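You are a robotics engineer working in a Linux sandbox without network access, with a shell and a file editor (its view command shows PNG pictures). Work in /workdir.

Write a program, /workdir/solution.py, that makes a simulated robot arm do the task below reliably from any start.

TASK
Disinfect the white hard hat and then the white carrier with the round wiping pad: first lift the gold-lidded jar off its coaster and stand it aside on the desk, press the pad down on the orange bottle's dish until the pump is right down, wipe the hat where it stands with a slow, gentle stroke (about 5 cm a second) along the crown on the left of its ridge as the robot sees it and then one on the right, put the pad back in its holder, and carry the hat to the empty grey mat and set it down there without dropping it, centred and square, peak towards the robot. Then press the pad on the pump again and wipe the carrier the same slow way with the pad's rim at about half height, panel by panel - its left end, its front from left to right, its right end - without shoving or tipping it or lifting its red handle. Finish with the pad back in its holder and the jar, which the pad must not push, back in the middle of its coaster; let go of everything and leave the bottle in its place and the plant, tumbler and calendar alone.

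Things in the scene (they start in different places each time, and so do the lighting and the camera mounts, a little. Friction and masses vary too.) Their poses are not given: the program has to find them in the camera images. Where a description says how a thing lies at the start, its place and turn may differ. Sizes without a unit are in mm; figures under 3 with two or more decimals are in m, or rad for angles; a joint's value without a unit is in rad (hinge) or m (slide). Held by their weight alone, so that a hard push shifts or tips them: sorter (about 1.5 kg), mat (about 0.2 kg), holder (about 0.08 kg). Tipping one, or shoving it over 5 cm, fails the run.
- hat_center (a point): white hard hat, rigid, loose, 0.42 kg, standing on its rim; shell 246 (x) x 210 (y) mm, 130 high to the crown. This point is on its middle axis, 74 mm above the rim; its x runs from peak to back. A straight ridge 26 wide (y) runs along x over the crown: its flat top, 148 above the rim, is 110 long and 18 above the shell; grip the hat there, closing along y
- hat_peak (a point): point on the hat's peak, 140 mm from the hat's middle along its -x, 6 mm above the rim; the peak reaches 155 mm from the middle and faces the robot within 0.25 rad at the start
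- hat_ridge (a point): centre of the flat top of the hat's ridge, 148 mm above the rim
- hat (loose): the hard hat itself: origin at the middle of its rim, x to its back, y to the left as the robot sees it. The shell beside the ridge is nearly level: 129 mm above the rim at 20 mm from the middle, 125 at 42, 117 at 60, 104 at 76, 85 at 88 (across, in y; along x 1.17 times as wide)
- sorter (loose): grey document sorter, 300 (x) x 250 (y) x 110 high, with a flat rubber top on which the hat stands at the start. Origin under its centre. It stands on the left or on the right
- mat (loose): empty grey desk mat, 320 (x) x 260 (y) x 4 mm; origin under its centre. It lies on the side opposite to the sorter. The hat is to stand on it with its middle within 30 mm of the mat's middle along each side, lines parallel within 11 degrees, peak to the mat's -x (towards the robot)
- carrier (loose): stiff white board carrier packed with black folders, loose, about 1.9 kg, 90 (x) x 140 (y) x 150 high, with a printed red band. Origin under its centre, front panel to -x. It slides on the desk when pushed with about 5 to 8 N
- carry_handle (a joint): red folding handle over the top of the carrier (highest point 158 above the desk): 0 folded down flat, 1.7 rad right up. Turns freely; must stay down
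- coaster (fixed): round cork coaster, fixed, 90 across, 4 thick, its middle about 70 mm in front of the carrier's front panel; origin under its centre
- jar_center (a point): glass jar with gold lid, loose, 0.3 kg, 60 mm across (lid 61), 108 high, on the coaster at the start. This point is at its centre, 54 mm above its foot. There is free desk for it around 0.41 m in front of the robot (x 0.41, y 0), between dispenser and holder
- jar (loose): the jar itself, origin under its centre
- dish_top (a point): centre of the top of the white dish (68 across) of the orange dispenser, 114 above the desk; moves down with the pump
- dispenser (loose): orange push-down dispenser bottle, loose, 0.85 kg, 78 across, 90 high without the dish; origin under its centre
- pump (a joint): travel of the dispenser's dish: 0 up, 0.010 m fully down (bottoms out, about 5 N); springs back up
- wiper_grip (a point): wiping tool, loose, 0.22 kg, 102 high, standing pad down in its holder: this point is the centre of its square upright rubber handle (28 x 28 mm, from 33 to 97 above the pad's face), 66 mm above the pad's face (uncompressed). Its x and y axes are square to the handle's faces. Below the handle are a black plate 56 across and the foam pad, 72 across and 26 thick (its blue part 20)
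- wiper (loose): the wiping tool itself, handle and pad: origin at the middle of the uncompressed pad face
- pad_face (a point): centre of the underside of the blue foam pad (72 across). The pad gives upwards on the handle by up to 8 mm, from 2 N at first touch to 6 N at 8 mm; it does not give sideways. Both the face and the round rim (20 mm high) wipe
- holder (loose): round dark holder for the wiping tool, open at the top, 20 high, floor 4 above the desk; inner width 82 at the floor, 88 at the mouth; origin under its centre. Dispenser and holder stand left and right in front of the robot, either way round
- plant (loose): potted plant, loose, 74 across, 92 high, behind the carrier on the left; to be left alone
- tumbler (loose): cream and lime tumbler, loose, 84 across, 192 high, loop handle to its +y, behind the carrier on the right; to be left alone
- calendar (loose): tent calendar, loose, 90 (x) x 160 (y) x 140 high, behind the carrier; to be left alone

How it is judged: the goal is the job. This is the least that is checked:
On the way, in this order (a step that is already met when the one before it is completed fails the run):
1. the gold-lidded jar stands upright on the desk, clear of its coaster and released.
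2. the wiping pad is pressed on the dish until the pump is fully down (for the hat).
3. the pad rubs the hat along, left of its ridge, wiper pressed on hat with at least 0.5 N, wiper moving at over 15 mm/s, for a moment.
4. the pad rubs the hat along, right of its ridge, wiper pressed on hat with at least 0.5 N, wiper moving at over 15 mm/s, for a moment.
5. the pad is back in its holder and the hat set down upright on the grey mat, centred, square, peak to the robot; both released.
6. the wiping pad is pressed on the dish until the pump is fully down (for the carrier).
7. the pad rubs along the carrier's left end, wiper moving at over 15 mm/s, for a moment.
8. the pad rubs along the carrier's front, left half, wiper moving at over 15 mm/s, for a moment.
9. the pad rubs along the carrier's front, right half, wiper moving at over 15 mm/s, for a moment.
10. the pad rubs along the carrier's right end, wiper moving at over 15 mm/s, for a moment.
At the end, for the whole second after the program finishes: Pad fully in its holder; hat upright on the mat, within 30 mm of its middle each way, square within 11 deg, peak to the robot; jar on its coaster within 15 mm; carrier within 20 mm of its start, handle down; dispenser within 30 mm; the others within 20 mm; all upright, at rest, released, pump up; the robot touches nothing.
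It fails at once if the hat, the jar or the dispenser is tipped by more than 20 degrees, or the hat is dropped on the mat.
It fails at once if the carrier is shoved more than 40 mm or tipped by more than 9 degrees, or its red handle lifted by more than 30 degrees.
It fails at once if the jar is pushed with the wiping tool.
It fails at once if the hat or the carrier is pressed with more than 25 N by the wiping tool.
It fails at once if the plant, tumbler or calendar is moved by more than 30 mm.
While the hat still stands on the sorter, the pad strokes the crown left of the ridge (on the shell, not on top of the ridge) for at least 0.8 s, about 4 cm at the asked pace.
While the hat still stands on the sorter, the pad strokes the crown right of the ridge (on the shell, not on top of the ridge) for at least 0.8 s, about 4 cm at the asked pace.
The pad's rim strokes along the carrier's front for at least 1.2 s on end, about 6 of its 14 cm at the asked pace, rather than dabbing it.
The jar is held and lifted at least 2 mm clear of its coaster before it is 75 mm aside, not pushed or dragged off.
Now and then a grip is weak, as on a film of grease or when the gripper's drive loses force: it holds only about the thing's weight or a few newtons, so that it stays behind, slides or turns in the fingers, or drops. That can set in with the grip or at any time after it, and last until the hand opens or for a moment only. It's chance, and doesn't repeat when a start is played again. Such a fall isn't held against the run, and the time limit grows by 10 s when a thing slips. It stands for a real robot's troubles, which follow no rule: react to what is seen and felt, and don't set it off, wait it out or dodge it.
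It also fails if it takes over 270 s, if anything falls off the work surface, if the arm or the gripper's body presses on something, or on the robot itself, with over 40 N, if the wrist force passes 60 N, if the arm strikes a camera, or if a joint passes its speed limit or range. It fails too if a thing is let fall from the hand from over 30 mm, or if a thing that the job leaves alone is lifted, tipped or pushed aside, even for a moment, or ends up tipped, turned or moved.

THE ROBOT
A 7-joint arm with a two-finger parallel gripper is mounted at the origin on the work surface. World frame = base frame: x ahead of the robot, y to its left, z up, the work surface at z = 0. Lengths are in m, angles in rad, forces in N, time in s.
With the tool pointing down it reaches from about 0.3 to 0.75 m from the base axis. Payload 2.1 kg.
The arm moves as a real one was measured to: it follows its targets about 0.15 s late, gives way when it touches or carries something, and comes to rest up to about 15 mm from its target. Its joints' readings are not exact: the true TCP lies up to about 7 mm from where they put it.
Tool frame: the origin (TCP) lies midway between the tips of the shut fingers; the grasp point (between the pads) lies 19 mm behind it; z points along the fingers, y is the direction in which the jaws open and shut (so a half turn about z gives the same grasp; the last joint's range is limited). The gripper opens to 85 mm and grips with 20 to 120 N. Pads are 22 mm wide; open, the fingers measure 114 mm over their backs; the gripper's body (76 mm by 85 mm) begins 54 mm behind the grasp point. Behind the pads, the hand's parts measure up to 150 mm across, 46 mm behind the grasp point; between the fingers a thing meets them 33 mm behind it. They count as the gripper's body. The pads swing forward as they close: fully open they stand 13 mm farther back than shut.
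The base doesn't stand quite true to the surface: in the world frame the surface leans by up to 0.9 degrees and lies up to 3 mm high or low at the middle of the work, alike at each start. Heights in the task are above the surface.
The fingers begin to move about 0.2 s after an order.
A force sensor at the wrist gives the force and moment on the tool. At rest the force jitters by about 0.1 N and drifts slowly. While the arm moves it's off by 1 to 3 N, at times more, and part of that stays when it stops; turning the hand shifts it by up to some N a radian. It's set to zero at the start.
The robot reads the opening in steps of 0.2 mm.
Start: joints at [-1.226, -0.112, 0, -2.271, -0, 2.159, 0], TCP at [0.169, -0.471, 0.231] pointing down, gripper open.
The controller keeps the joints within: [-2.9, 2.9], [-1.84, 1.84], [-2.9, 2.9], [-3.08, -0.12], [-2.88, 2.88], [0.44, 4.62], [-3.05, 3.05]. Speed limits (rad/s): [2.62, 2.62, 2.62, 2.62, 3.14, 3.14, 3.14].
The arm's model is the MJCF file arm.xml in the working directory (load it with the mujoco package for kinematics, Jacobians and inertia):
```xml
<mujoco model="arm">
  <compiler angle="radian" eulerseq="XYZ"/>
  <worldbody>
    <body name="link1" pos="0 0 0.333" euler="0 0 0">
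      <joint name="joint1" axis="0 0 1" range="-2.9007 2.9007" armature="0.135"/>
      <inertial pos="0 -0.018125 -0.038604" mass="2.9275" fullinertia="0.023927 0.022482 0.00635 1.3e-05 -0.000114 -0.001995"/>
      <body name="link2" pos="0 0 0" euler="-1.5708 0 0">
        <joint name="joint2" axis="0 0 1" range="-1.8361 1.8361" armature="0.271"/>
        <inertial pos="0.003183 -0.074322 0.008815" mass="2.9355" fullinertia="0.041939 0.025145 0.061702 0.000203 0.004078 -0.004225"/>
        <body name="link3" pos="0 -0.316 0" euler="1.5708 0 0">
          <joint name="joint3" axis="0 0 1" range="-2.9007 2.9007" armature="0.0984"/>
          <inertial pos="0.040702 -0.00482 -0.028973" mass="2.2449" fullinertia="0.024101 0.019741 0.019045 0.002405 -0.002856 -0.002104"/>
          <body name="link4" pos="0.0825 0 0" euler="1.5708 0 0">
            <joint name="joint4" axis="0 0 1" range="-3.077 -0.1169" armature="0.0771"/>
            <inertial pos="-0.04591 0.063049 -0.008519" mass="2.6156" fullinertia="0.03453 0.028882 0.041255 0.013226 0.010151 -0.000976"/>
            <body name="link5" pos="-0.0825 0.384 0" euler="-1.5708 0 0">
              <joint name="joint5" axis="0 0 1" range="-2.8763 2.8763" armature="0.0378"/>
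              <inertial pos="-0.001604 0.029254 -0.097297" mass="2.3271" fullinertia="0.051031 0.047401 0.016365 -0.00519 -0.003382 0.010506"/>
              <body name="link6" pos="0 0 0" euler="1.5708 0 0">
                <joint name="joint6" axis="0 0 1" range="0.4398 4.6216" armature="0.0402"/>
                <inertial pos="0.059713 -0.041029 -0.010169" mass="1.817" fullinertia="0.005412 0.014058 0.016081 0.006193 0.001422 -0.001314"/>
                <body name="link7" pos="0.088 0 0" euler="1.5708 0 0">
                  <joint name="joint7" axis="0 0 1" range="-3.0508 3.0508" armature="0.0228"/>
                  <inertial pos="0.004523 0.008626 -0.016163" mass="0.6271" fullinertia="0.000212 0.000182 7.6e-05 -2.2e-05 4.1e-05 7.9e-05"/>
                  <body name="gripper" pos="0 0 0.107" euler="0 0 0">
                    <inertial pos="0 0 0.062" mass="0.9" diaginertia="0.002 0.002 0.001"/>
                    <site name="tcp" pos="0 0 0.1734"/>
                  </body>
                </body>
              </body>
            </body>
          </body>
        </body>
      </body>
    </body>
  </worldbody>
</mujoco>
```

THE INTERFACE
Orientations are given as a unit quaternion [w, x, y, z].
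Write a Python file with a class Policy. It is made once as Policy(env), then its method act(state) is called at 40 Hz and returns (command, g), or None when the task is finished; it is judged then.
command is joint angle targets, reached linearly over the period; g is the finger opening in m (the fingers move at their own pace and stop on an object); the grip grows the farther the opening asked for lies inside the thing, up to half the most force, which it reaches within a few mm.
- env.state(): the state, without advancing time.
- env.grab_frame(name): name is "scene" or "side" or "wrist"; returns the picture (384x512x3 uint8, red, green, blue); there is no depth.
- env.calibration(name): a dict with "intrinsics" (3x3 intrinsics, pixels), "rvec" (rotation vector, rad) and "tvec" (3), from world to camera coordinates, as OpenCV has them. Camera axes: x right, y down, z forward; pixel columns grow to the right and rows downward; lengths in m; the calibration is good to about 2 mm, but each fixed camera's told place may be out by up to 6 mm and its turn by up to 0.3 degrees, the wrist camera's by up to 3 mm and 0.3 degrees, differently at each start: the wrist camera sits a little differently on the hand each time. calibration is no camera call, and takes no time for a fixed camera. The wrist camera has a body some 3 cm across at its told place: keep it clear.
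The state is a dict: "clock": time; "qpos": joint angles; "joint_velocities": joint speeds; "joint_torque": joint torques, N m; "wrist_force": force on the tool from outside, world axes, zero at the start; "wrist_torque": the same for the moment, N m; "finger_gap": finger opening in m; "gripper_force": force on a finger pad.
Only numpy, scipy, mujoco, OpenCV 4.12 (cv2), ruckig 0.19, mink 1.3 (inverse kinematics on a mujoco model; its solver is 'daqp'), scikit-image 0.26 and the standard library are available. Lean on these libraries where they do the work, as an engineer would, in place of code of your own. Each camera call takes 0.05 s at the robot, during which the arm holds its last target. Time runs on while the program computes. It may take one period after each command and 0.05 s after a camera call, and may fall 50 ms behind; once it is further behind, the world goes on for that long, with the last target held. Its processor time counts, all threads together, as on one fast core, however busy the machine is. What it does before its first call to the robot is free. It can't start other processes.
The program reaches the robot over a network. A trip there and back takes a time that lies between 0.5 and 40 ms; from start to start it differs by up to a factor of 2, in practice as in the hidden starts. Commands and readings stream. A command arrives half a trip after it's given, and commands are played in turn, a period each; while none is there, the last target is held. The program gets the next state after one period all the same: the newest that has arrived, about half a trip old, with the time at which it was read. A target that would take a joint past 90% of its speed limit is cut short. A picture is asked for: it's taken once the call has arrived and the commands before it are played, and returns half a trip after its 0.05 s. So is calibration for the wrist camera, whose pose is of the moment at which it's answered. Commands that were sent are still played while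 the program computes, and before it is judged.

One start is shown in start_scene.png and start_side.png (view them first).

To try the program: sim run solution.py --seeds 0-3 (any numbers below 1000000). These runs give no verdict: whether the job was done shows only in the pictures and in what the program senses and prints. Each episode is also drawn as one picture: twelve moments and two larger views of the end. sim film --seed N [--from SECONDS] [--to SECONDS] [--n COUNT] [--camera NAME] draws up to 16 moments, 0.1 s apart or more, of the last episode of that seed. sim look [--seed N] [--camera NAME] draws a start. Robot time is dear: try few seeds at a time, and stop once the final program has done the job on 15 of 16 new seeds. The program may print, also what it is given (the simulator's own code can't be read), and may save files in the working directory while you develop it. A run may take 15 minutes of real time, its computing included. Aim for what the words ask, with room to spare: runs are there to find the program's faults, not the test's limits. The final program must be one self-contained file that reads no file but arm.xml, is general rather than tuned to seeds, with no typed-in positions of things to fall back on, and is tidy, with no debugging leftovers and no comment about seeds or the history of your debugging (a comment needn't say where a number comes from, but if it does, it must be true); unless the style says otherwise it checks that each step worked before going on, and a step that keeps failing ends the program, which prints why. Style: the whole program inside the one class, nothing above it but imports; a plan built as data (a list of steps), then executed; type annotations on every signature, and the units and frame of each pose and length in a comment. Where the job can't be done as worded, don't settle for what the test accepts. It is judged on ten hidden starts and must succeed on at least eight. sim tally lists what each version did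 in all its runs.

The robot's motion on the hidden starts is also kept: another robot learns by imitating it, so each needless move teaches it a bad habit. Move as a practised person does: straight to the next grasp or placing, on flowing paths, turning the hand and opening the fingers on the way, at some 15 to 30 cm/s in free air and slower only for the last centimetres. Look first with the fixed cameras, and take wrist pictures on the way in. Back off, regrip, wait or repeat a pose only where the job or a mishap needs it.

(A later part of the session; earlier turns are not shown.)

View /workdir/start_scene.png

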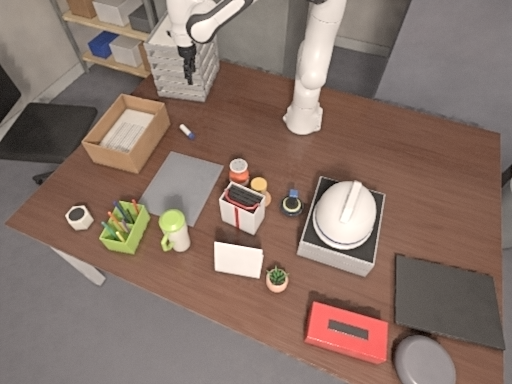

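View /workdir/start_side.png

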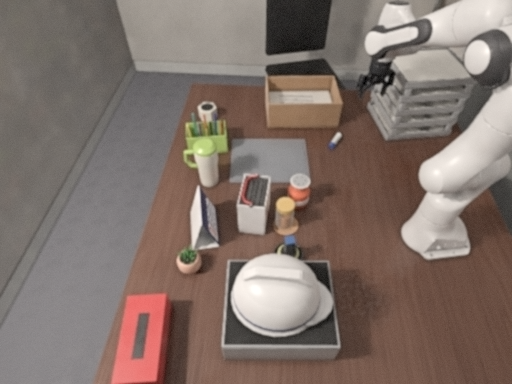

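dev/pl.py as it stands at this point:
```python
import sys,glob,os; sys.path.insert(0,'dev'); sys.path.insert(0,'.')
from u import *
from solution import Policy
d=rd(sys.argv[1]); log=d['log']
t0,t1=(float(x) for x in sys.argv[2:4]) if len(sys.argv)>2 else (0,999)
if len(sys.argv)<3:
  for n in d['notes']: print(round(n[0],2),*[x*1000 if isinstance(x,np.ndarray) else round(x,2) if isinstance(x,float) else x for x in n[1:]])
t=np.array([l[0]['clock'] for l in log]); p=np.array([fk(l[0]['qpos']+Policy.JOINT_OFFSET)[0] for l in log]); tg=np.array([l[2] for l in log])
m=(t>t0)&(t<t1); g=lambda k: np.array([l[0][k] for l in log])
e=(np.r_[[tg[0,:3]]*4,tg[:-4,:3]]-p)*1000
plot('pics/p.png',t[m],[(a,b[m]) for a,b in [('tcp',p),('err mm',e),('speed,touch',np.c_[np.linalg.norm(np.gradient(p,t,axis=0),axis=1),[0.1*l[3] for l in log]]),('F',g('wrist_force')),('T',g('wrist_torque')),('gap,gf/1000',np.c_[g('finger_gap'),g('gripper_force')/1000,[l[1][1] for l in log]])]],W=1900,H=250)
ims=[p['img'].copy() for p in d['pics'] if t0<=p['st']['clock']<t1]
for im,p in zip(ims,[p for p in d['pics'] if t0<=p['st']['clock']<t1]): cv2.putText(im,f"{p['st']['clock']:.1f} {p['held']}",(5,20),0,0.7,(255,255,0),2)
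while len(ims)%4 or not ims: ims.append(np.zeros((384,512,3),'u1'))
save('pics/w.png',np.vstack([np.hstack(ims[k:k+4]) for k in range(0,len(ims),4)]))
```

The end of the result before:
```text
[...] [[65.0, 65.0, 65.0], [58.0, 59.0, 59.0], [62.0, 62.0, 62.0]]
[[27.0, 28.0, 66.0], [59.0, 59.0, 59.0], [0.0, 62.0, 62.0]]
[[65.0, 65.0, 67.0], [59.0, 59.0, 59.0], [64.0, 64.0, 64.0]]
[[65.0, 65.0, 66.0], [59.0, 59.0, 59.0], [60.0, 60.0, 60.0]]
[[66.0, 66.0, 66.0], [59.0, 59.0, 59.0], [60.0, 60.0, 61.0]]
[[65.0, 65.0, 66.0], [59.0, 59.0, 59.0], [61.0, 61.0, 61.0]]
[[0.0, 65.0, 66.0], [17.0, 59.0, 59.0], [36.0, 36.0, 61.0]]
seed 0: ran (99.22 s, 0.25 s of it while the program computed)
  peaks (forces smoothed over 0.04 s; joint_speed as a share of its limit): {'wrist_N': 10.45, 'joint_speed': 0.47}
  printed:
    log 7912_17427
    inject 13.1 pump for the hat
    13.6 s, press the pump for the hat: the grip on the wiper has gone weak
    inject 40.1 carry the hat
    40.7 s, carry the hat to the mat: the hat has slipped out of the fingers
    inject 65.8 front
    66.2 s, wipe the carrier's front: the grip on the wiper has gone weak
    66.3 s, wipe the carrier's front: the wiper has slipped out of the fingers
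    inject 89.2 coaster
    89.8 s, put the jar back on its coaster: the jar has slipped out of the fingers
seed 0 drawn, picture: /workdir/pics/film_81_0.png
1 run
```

```bash
cd /workdir && python dev/pl.py 7912_17427 | grep -v -E 'gives way|is not to be seen$' | sed -n 18,200p | cut -c1-130; python dev/ev.py 7912_17427; sim film --seed 0 --from 62 --to 86 --n 16
```

View /workdir/pics/w.png

```text
3.24 fit jar [554.008  11.126   6.725  58.027   0.   ] 1.0
3.24 fit wiper [ 477.194 -129.959    7.103 -247.712   -0.   ] 0.89
3.24 fit coaster [558.801   8.14    3.018 -17.169  -0.   ] 0.73
3.24 fit holder [ 476.818 -129.661    3.237 -241.063   -0.   ] 0.75
5.27 ok the fingers did not close on the jar
5.67 stand the jar aside
7.92 ok the jar has caught on something
8.36 fit jar [410.198   0.835   0.076  93.412  -0.   ] 0.73
8.36 ok the jar is off its place by [ 0.     0.001 -0.003] m
10.83 ok the fingers did not close on the wiper
11.47 fit wiper [ 479.252 -129.06    27.072 -252.55     0.441] 0.87
11.47 ok the wiper is not to be seen in the hand
11.47 ok the wiper has slipped in the fingers (-0.005 m, 0.00 rad)
11.47 press the pump for the hat
13.55 FAIL the grip on the wiper has gone weak
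14.28 fit wiper [493.289 102.842 142.744  20.93  -18.878] 0.78
17.19 fit wiper [ 476.968 -129.42     3.56    85.53     0.   ] 0.85
18.19 ok the fingers did not close on the wiper
18.82 fit wiper [ 478.62  -129.372   26.584   89.161    5.766] 0.83
18.82 ok the wiper is not to be seen in the hand
18.82 ok the wiper has slipped in the fingers (-0.002 m, 0.01 rad)
18.82 press the pump for the hat
21.82 ok the pump did not bottom out (depth 0.019 m)
21.82 wipe the hat left of its ridge
23.91 fit wiper [523.906 363.675 274.816   9.799  10.685] 0.85
23.91 ok the wiper is not to be seen in the hand
23.91 ok the wiper has slipped in the fingers (-0.004 m, 0.01 rad)
23.91 fit hat [569.183 306.992 115.597   8.377  -0.   ] 0.79
23.91 fit sorter [ 557.195  303.304    4.27  -100.247   -0.   ] 0.76
25.23 ok the pad did not meet the crown
27.26 ok the pad did not stay on the hat
27.26 wipe the hat right of its ridge
29.71 ok the pad did not meet the crown
31.73 ok the pad did not stay on the hat
31.73 put the pad back
35.26 ok the wiper has caught on something
35.69 fit wiper [ 475.449 -129.5      3.635   85.363    0.   ] 0.83
35.69 ok the wiper is off its place by [-0.001  0.    -0.004] m
38.38 fit hat [569.126 306.789 114.485   3.439  -0.   ] 0.98
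39.77 ok the fingers did not close on the hat
39.77 carry the hat to the mat
40.5 ok the grip on the hat has gone weak
40.52 ok the grip on the hat has gone weak
40.55 ok the grip on the hat has gone weak
40.58 ok the grip on the hat has gone weak
40.6 ok the grip on the hat has gone weak
40.62 ok the grip on the hat has gone weak
40.65 ok the grip on the hat has gone weak
41.36 fit hat [551.095 235.324  14.108  13.397   0.   ] 0.16
42.12 fit hat [538.93  351.3     5.956 502.085   0.   ] 0.33
42.12 fit hat [572.305 291.416 113.354  30.581   0.   ] 1.0
42.12 ok the hat is not to be found standing upright
43.04 fit hat [572.499 291.274 114.531  26.507   0.   ] 0.93
44.44 ok the fingers did not close on the hat
44.44 carry the hat to the mat
48.64 ok the hat has caught on something
49.08 fit mat [ 555.048 -352.504    1.503   44.486   -0.   ] 0.9
49.08 fit hat [ 552.822 -350.875    3.918   45.252   -0.   ] 0.98
49.08 ok the hat is off its place by [-0.002  0.002 -0.002] m
49.08 ok the hat is not square on the mat
51.68 ok the fingers did not close on the wiper
52.33 fit wiper [ 476.17  -130.148   35.156   93.122  -33.124] 0.68
52.33 ok the wiper is not to be seen in the hand
52.33 ok the wiper has slipped in the fingers (0.003 m, -0.03 rad)
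52.33 press the pump for the carrier
55.17 ok the pump did not bottom out (depth 0.016 m)
55.17 wipe the carrier's left end
57.04 fit wiper [ 643.624  137.368  121.403 -785.88   -24.002] 0.84
57.04 ok the wiper is not to be seen in the hand
57.04 ok the wiper has slipped in the fingers (-0.000 m, -0.02 rad)
57.84 ok the pad did not meet the carrier
59.82 ok the pad did not stay on the carrier
61.29 wipe the carrier's front
63.09 ok the pad did not meet the carrier
66.24 FAIL the grip on the wiper has gone weak
66.98 fit wiper [ 580.131    9.137    9.033 -827.351   -0.   ] 0.88
70.16 ok the fingers did not close on the wiper
70.79 fit wiper [584.29   11.575  28.206 736.875  -2.658] 0.79
70.79 ok the wiper is not to be seen in the hand
70.79 ok the wiper has slipped in the fingers (-0.004 m, -0.00 rad)
70.79 wipe the carrier's front
74.17 ok the pad did not meet the carrier
78.37 ok the pad did not stay on the carrier
78.54 wipe the carrier's right end
80.44 ok the pad did not meet the carrier
82.29 ok the pad did not stay on the carrier
82.47 put the pad back
85.74 ok the wiper has caught on something
86.17 fit wiper [ 476.656 -128.623    3.062   74.595    0.   ] 0.82
86.17 ok the wiper is off its place by [-0.     0.001 -0.004] m
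88.6 ok the fingers did not close on the jar
89.0 put the jar back on its coaster
89.62 ok the grip on the jar has gone weak
89.65 ok the grip on the jar has gone weak
89.67 ok the grip on the jar has gone weak
89.7 ok the grip on the jar has gone weak
89.72 ok the grip on the jar has gone weak
89.75 ok the grip on the jar has gone weak
89.78 ok the grip on the jar has gone weak
89.8 ok the grip on the jar has gone weak
89.83 ok the grip on the jar has gone weak
90.56 fit jar [526.079   4.228   2.791 -19.763   0.   ] 0.0
92.02 fit jar [460.021   4.476   3.731  74.01    0.   ] 1.0
92.02 fit jar [ 460.018    8.384  112.757 -234.136   -0.   ] 0.21
92.02 ok the jar is not to be found standing upright
94.19 ok the fingers did not close on the jar
94.59 put the jar back on its coaster
96.37 ok the jar has caught on something
96.8 fit jar [558.106   8.659   4.636 103.994  -0.   ] 0.98
96.8 ok the jar is off its place by [-0.001  0.001 -0.002] m
96.8 withdraw
7912_17427 98s 1.9s[2.3-3.6] 1.9s[2.1-4.0] 0.5s[0.9-2.7] 2.7s[0.2-3.6] 1.7s[1.9-2.6] weak [13.35  89.825] [' 0.019', ' 0.016'] 
      {carr: 3.7, disp: 0.1, sort: 0.2, mat: 1.2, cale: 0.0, tumb: 0.7, hold: 0.8} 
      wiper [-0.001  0.    -0.004] hat [-0.002  0.002 -0.002] wiper [-0.     0.001 -0.004] jar [-0.001  0.001 -0.002]
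picture: /workdir/pics/part_0_0.png
```

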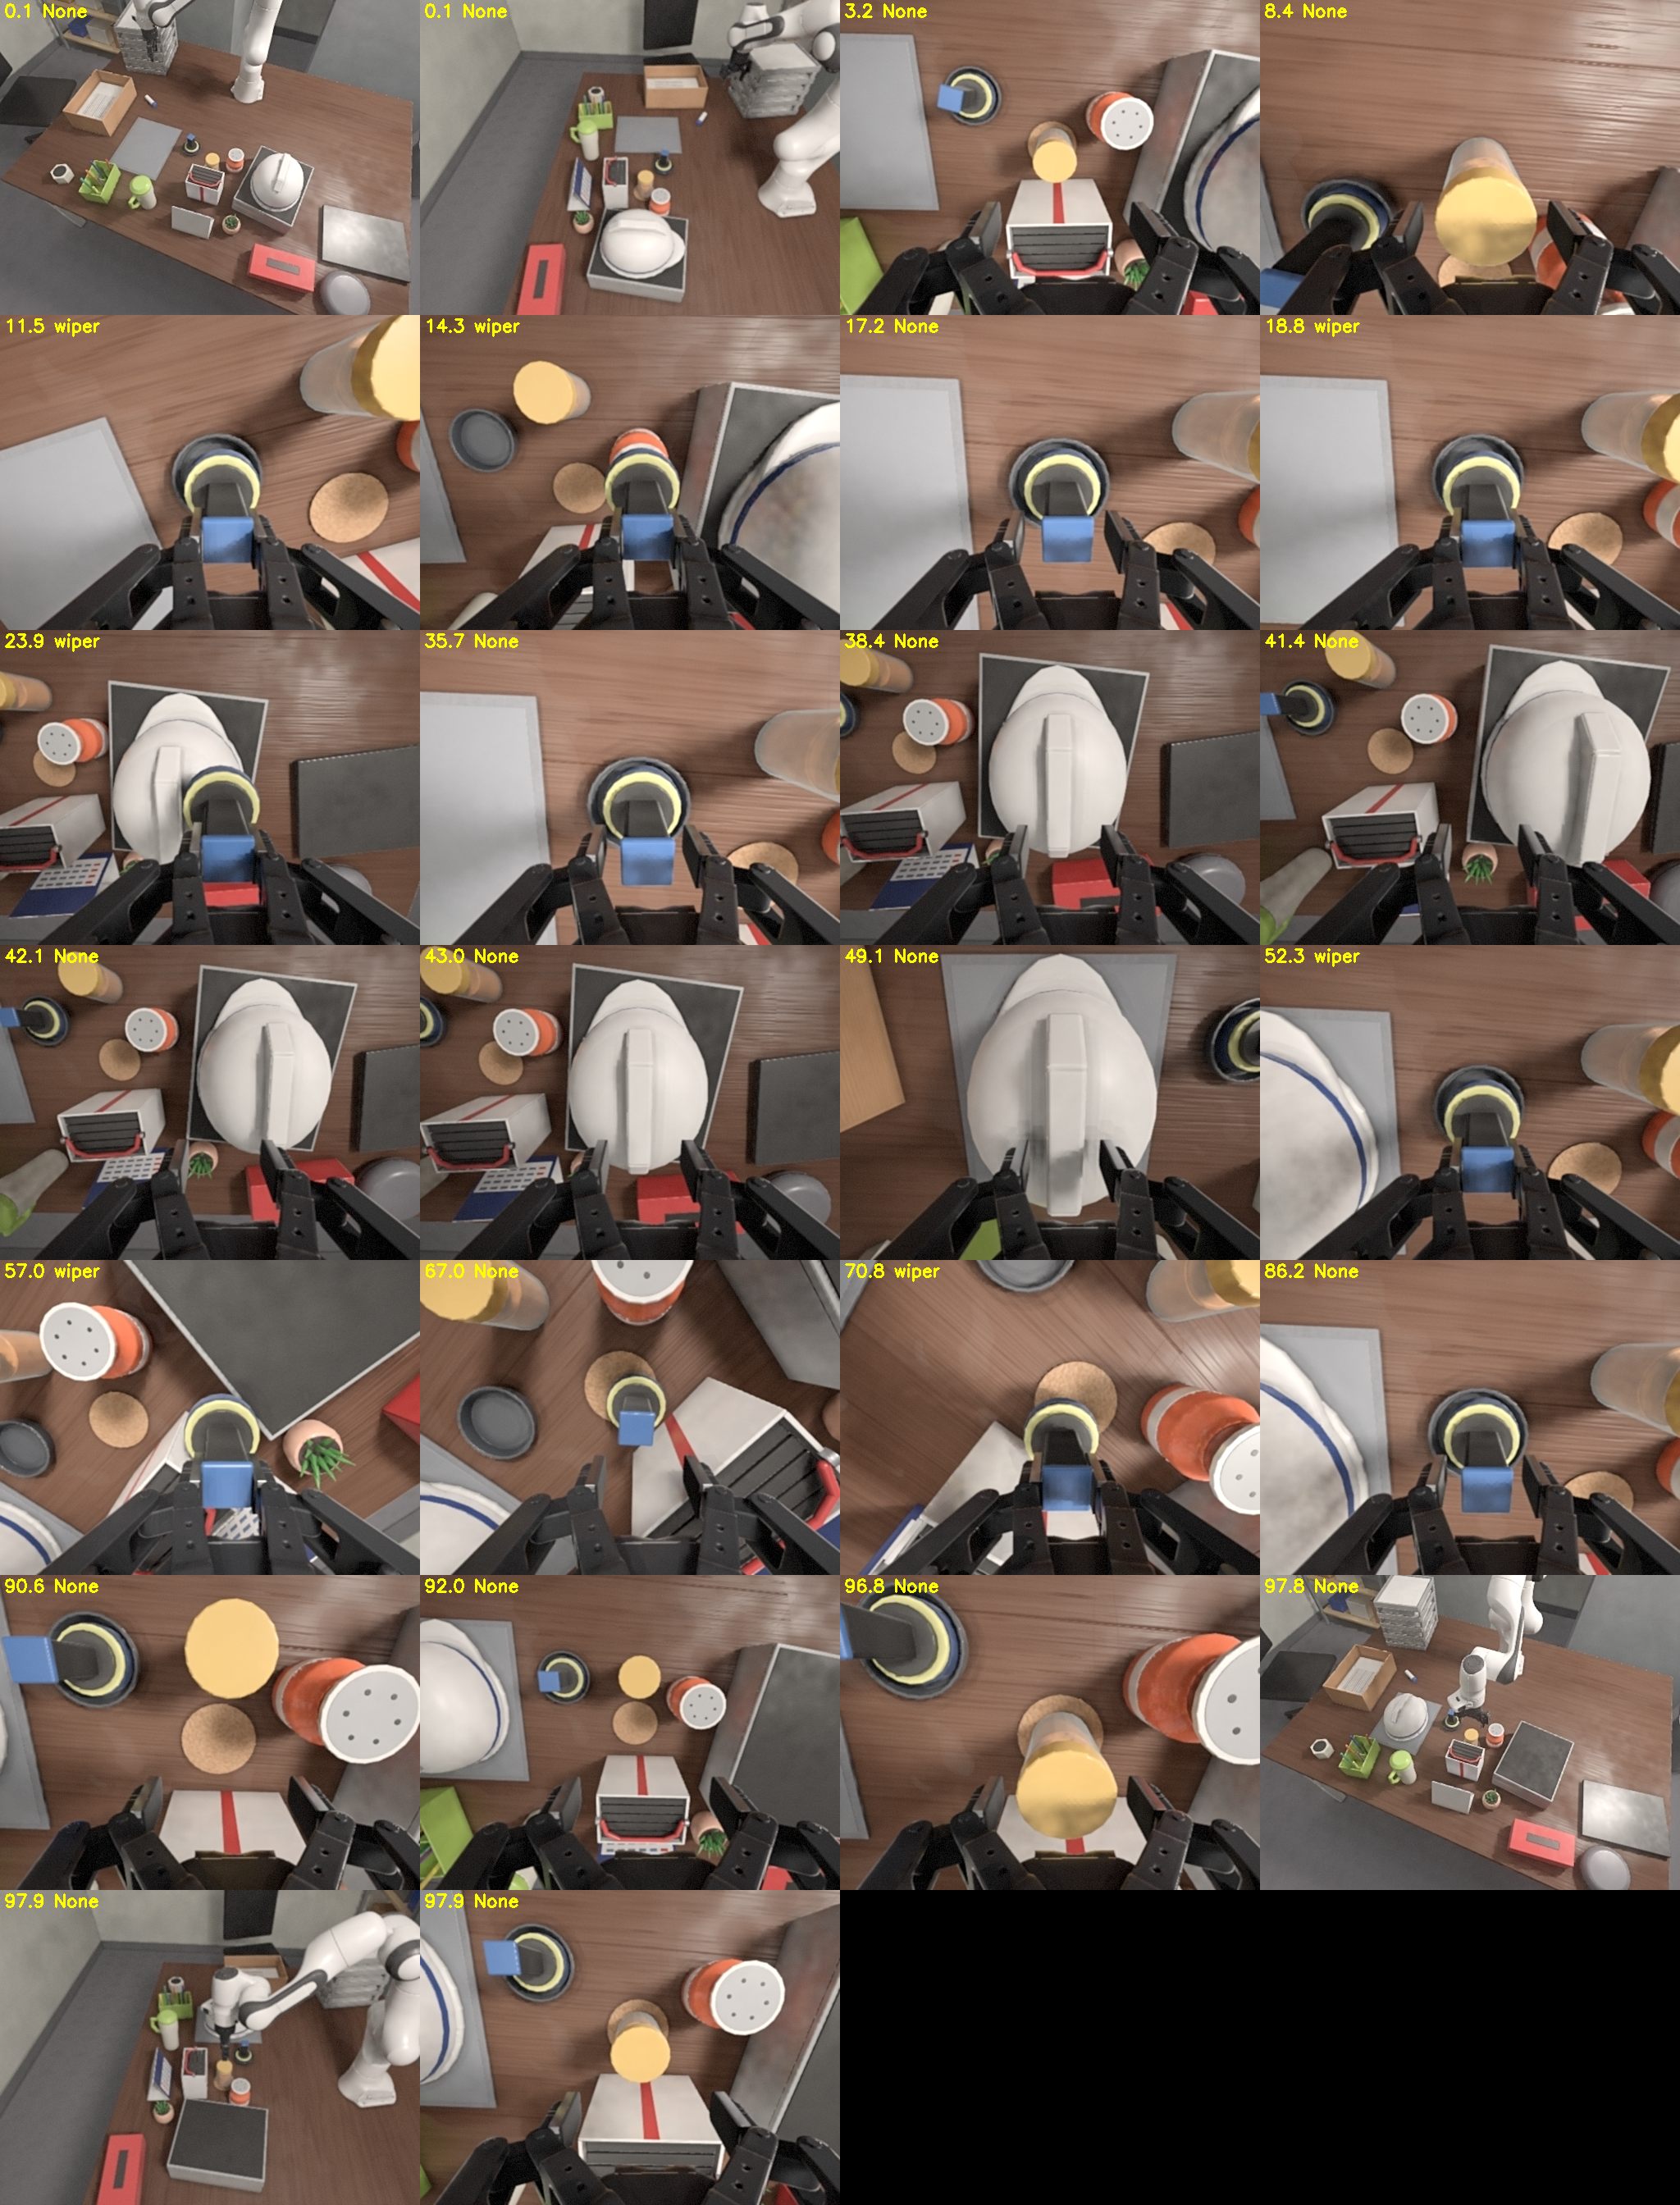

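```bash
cd /workdir && python dev/pl.py 7912_17427 56.5 72
```

View /workdir/pics/p.png

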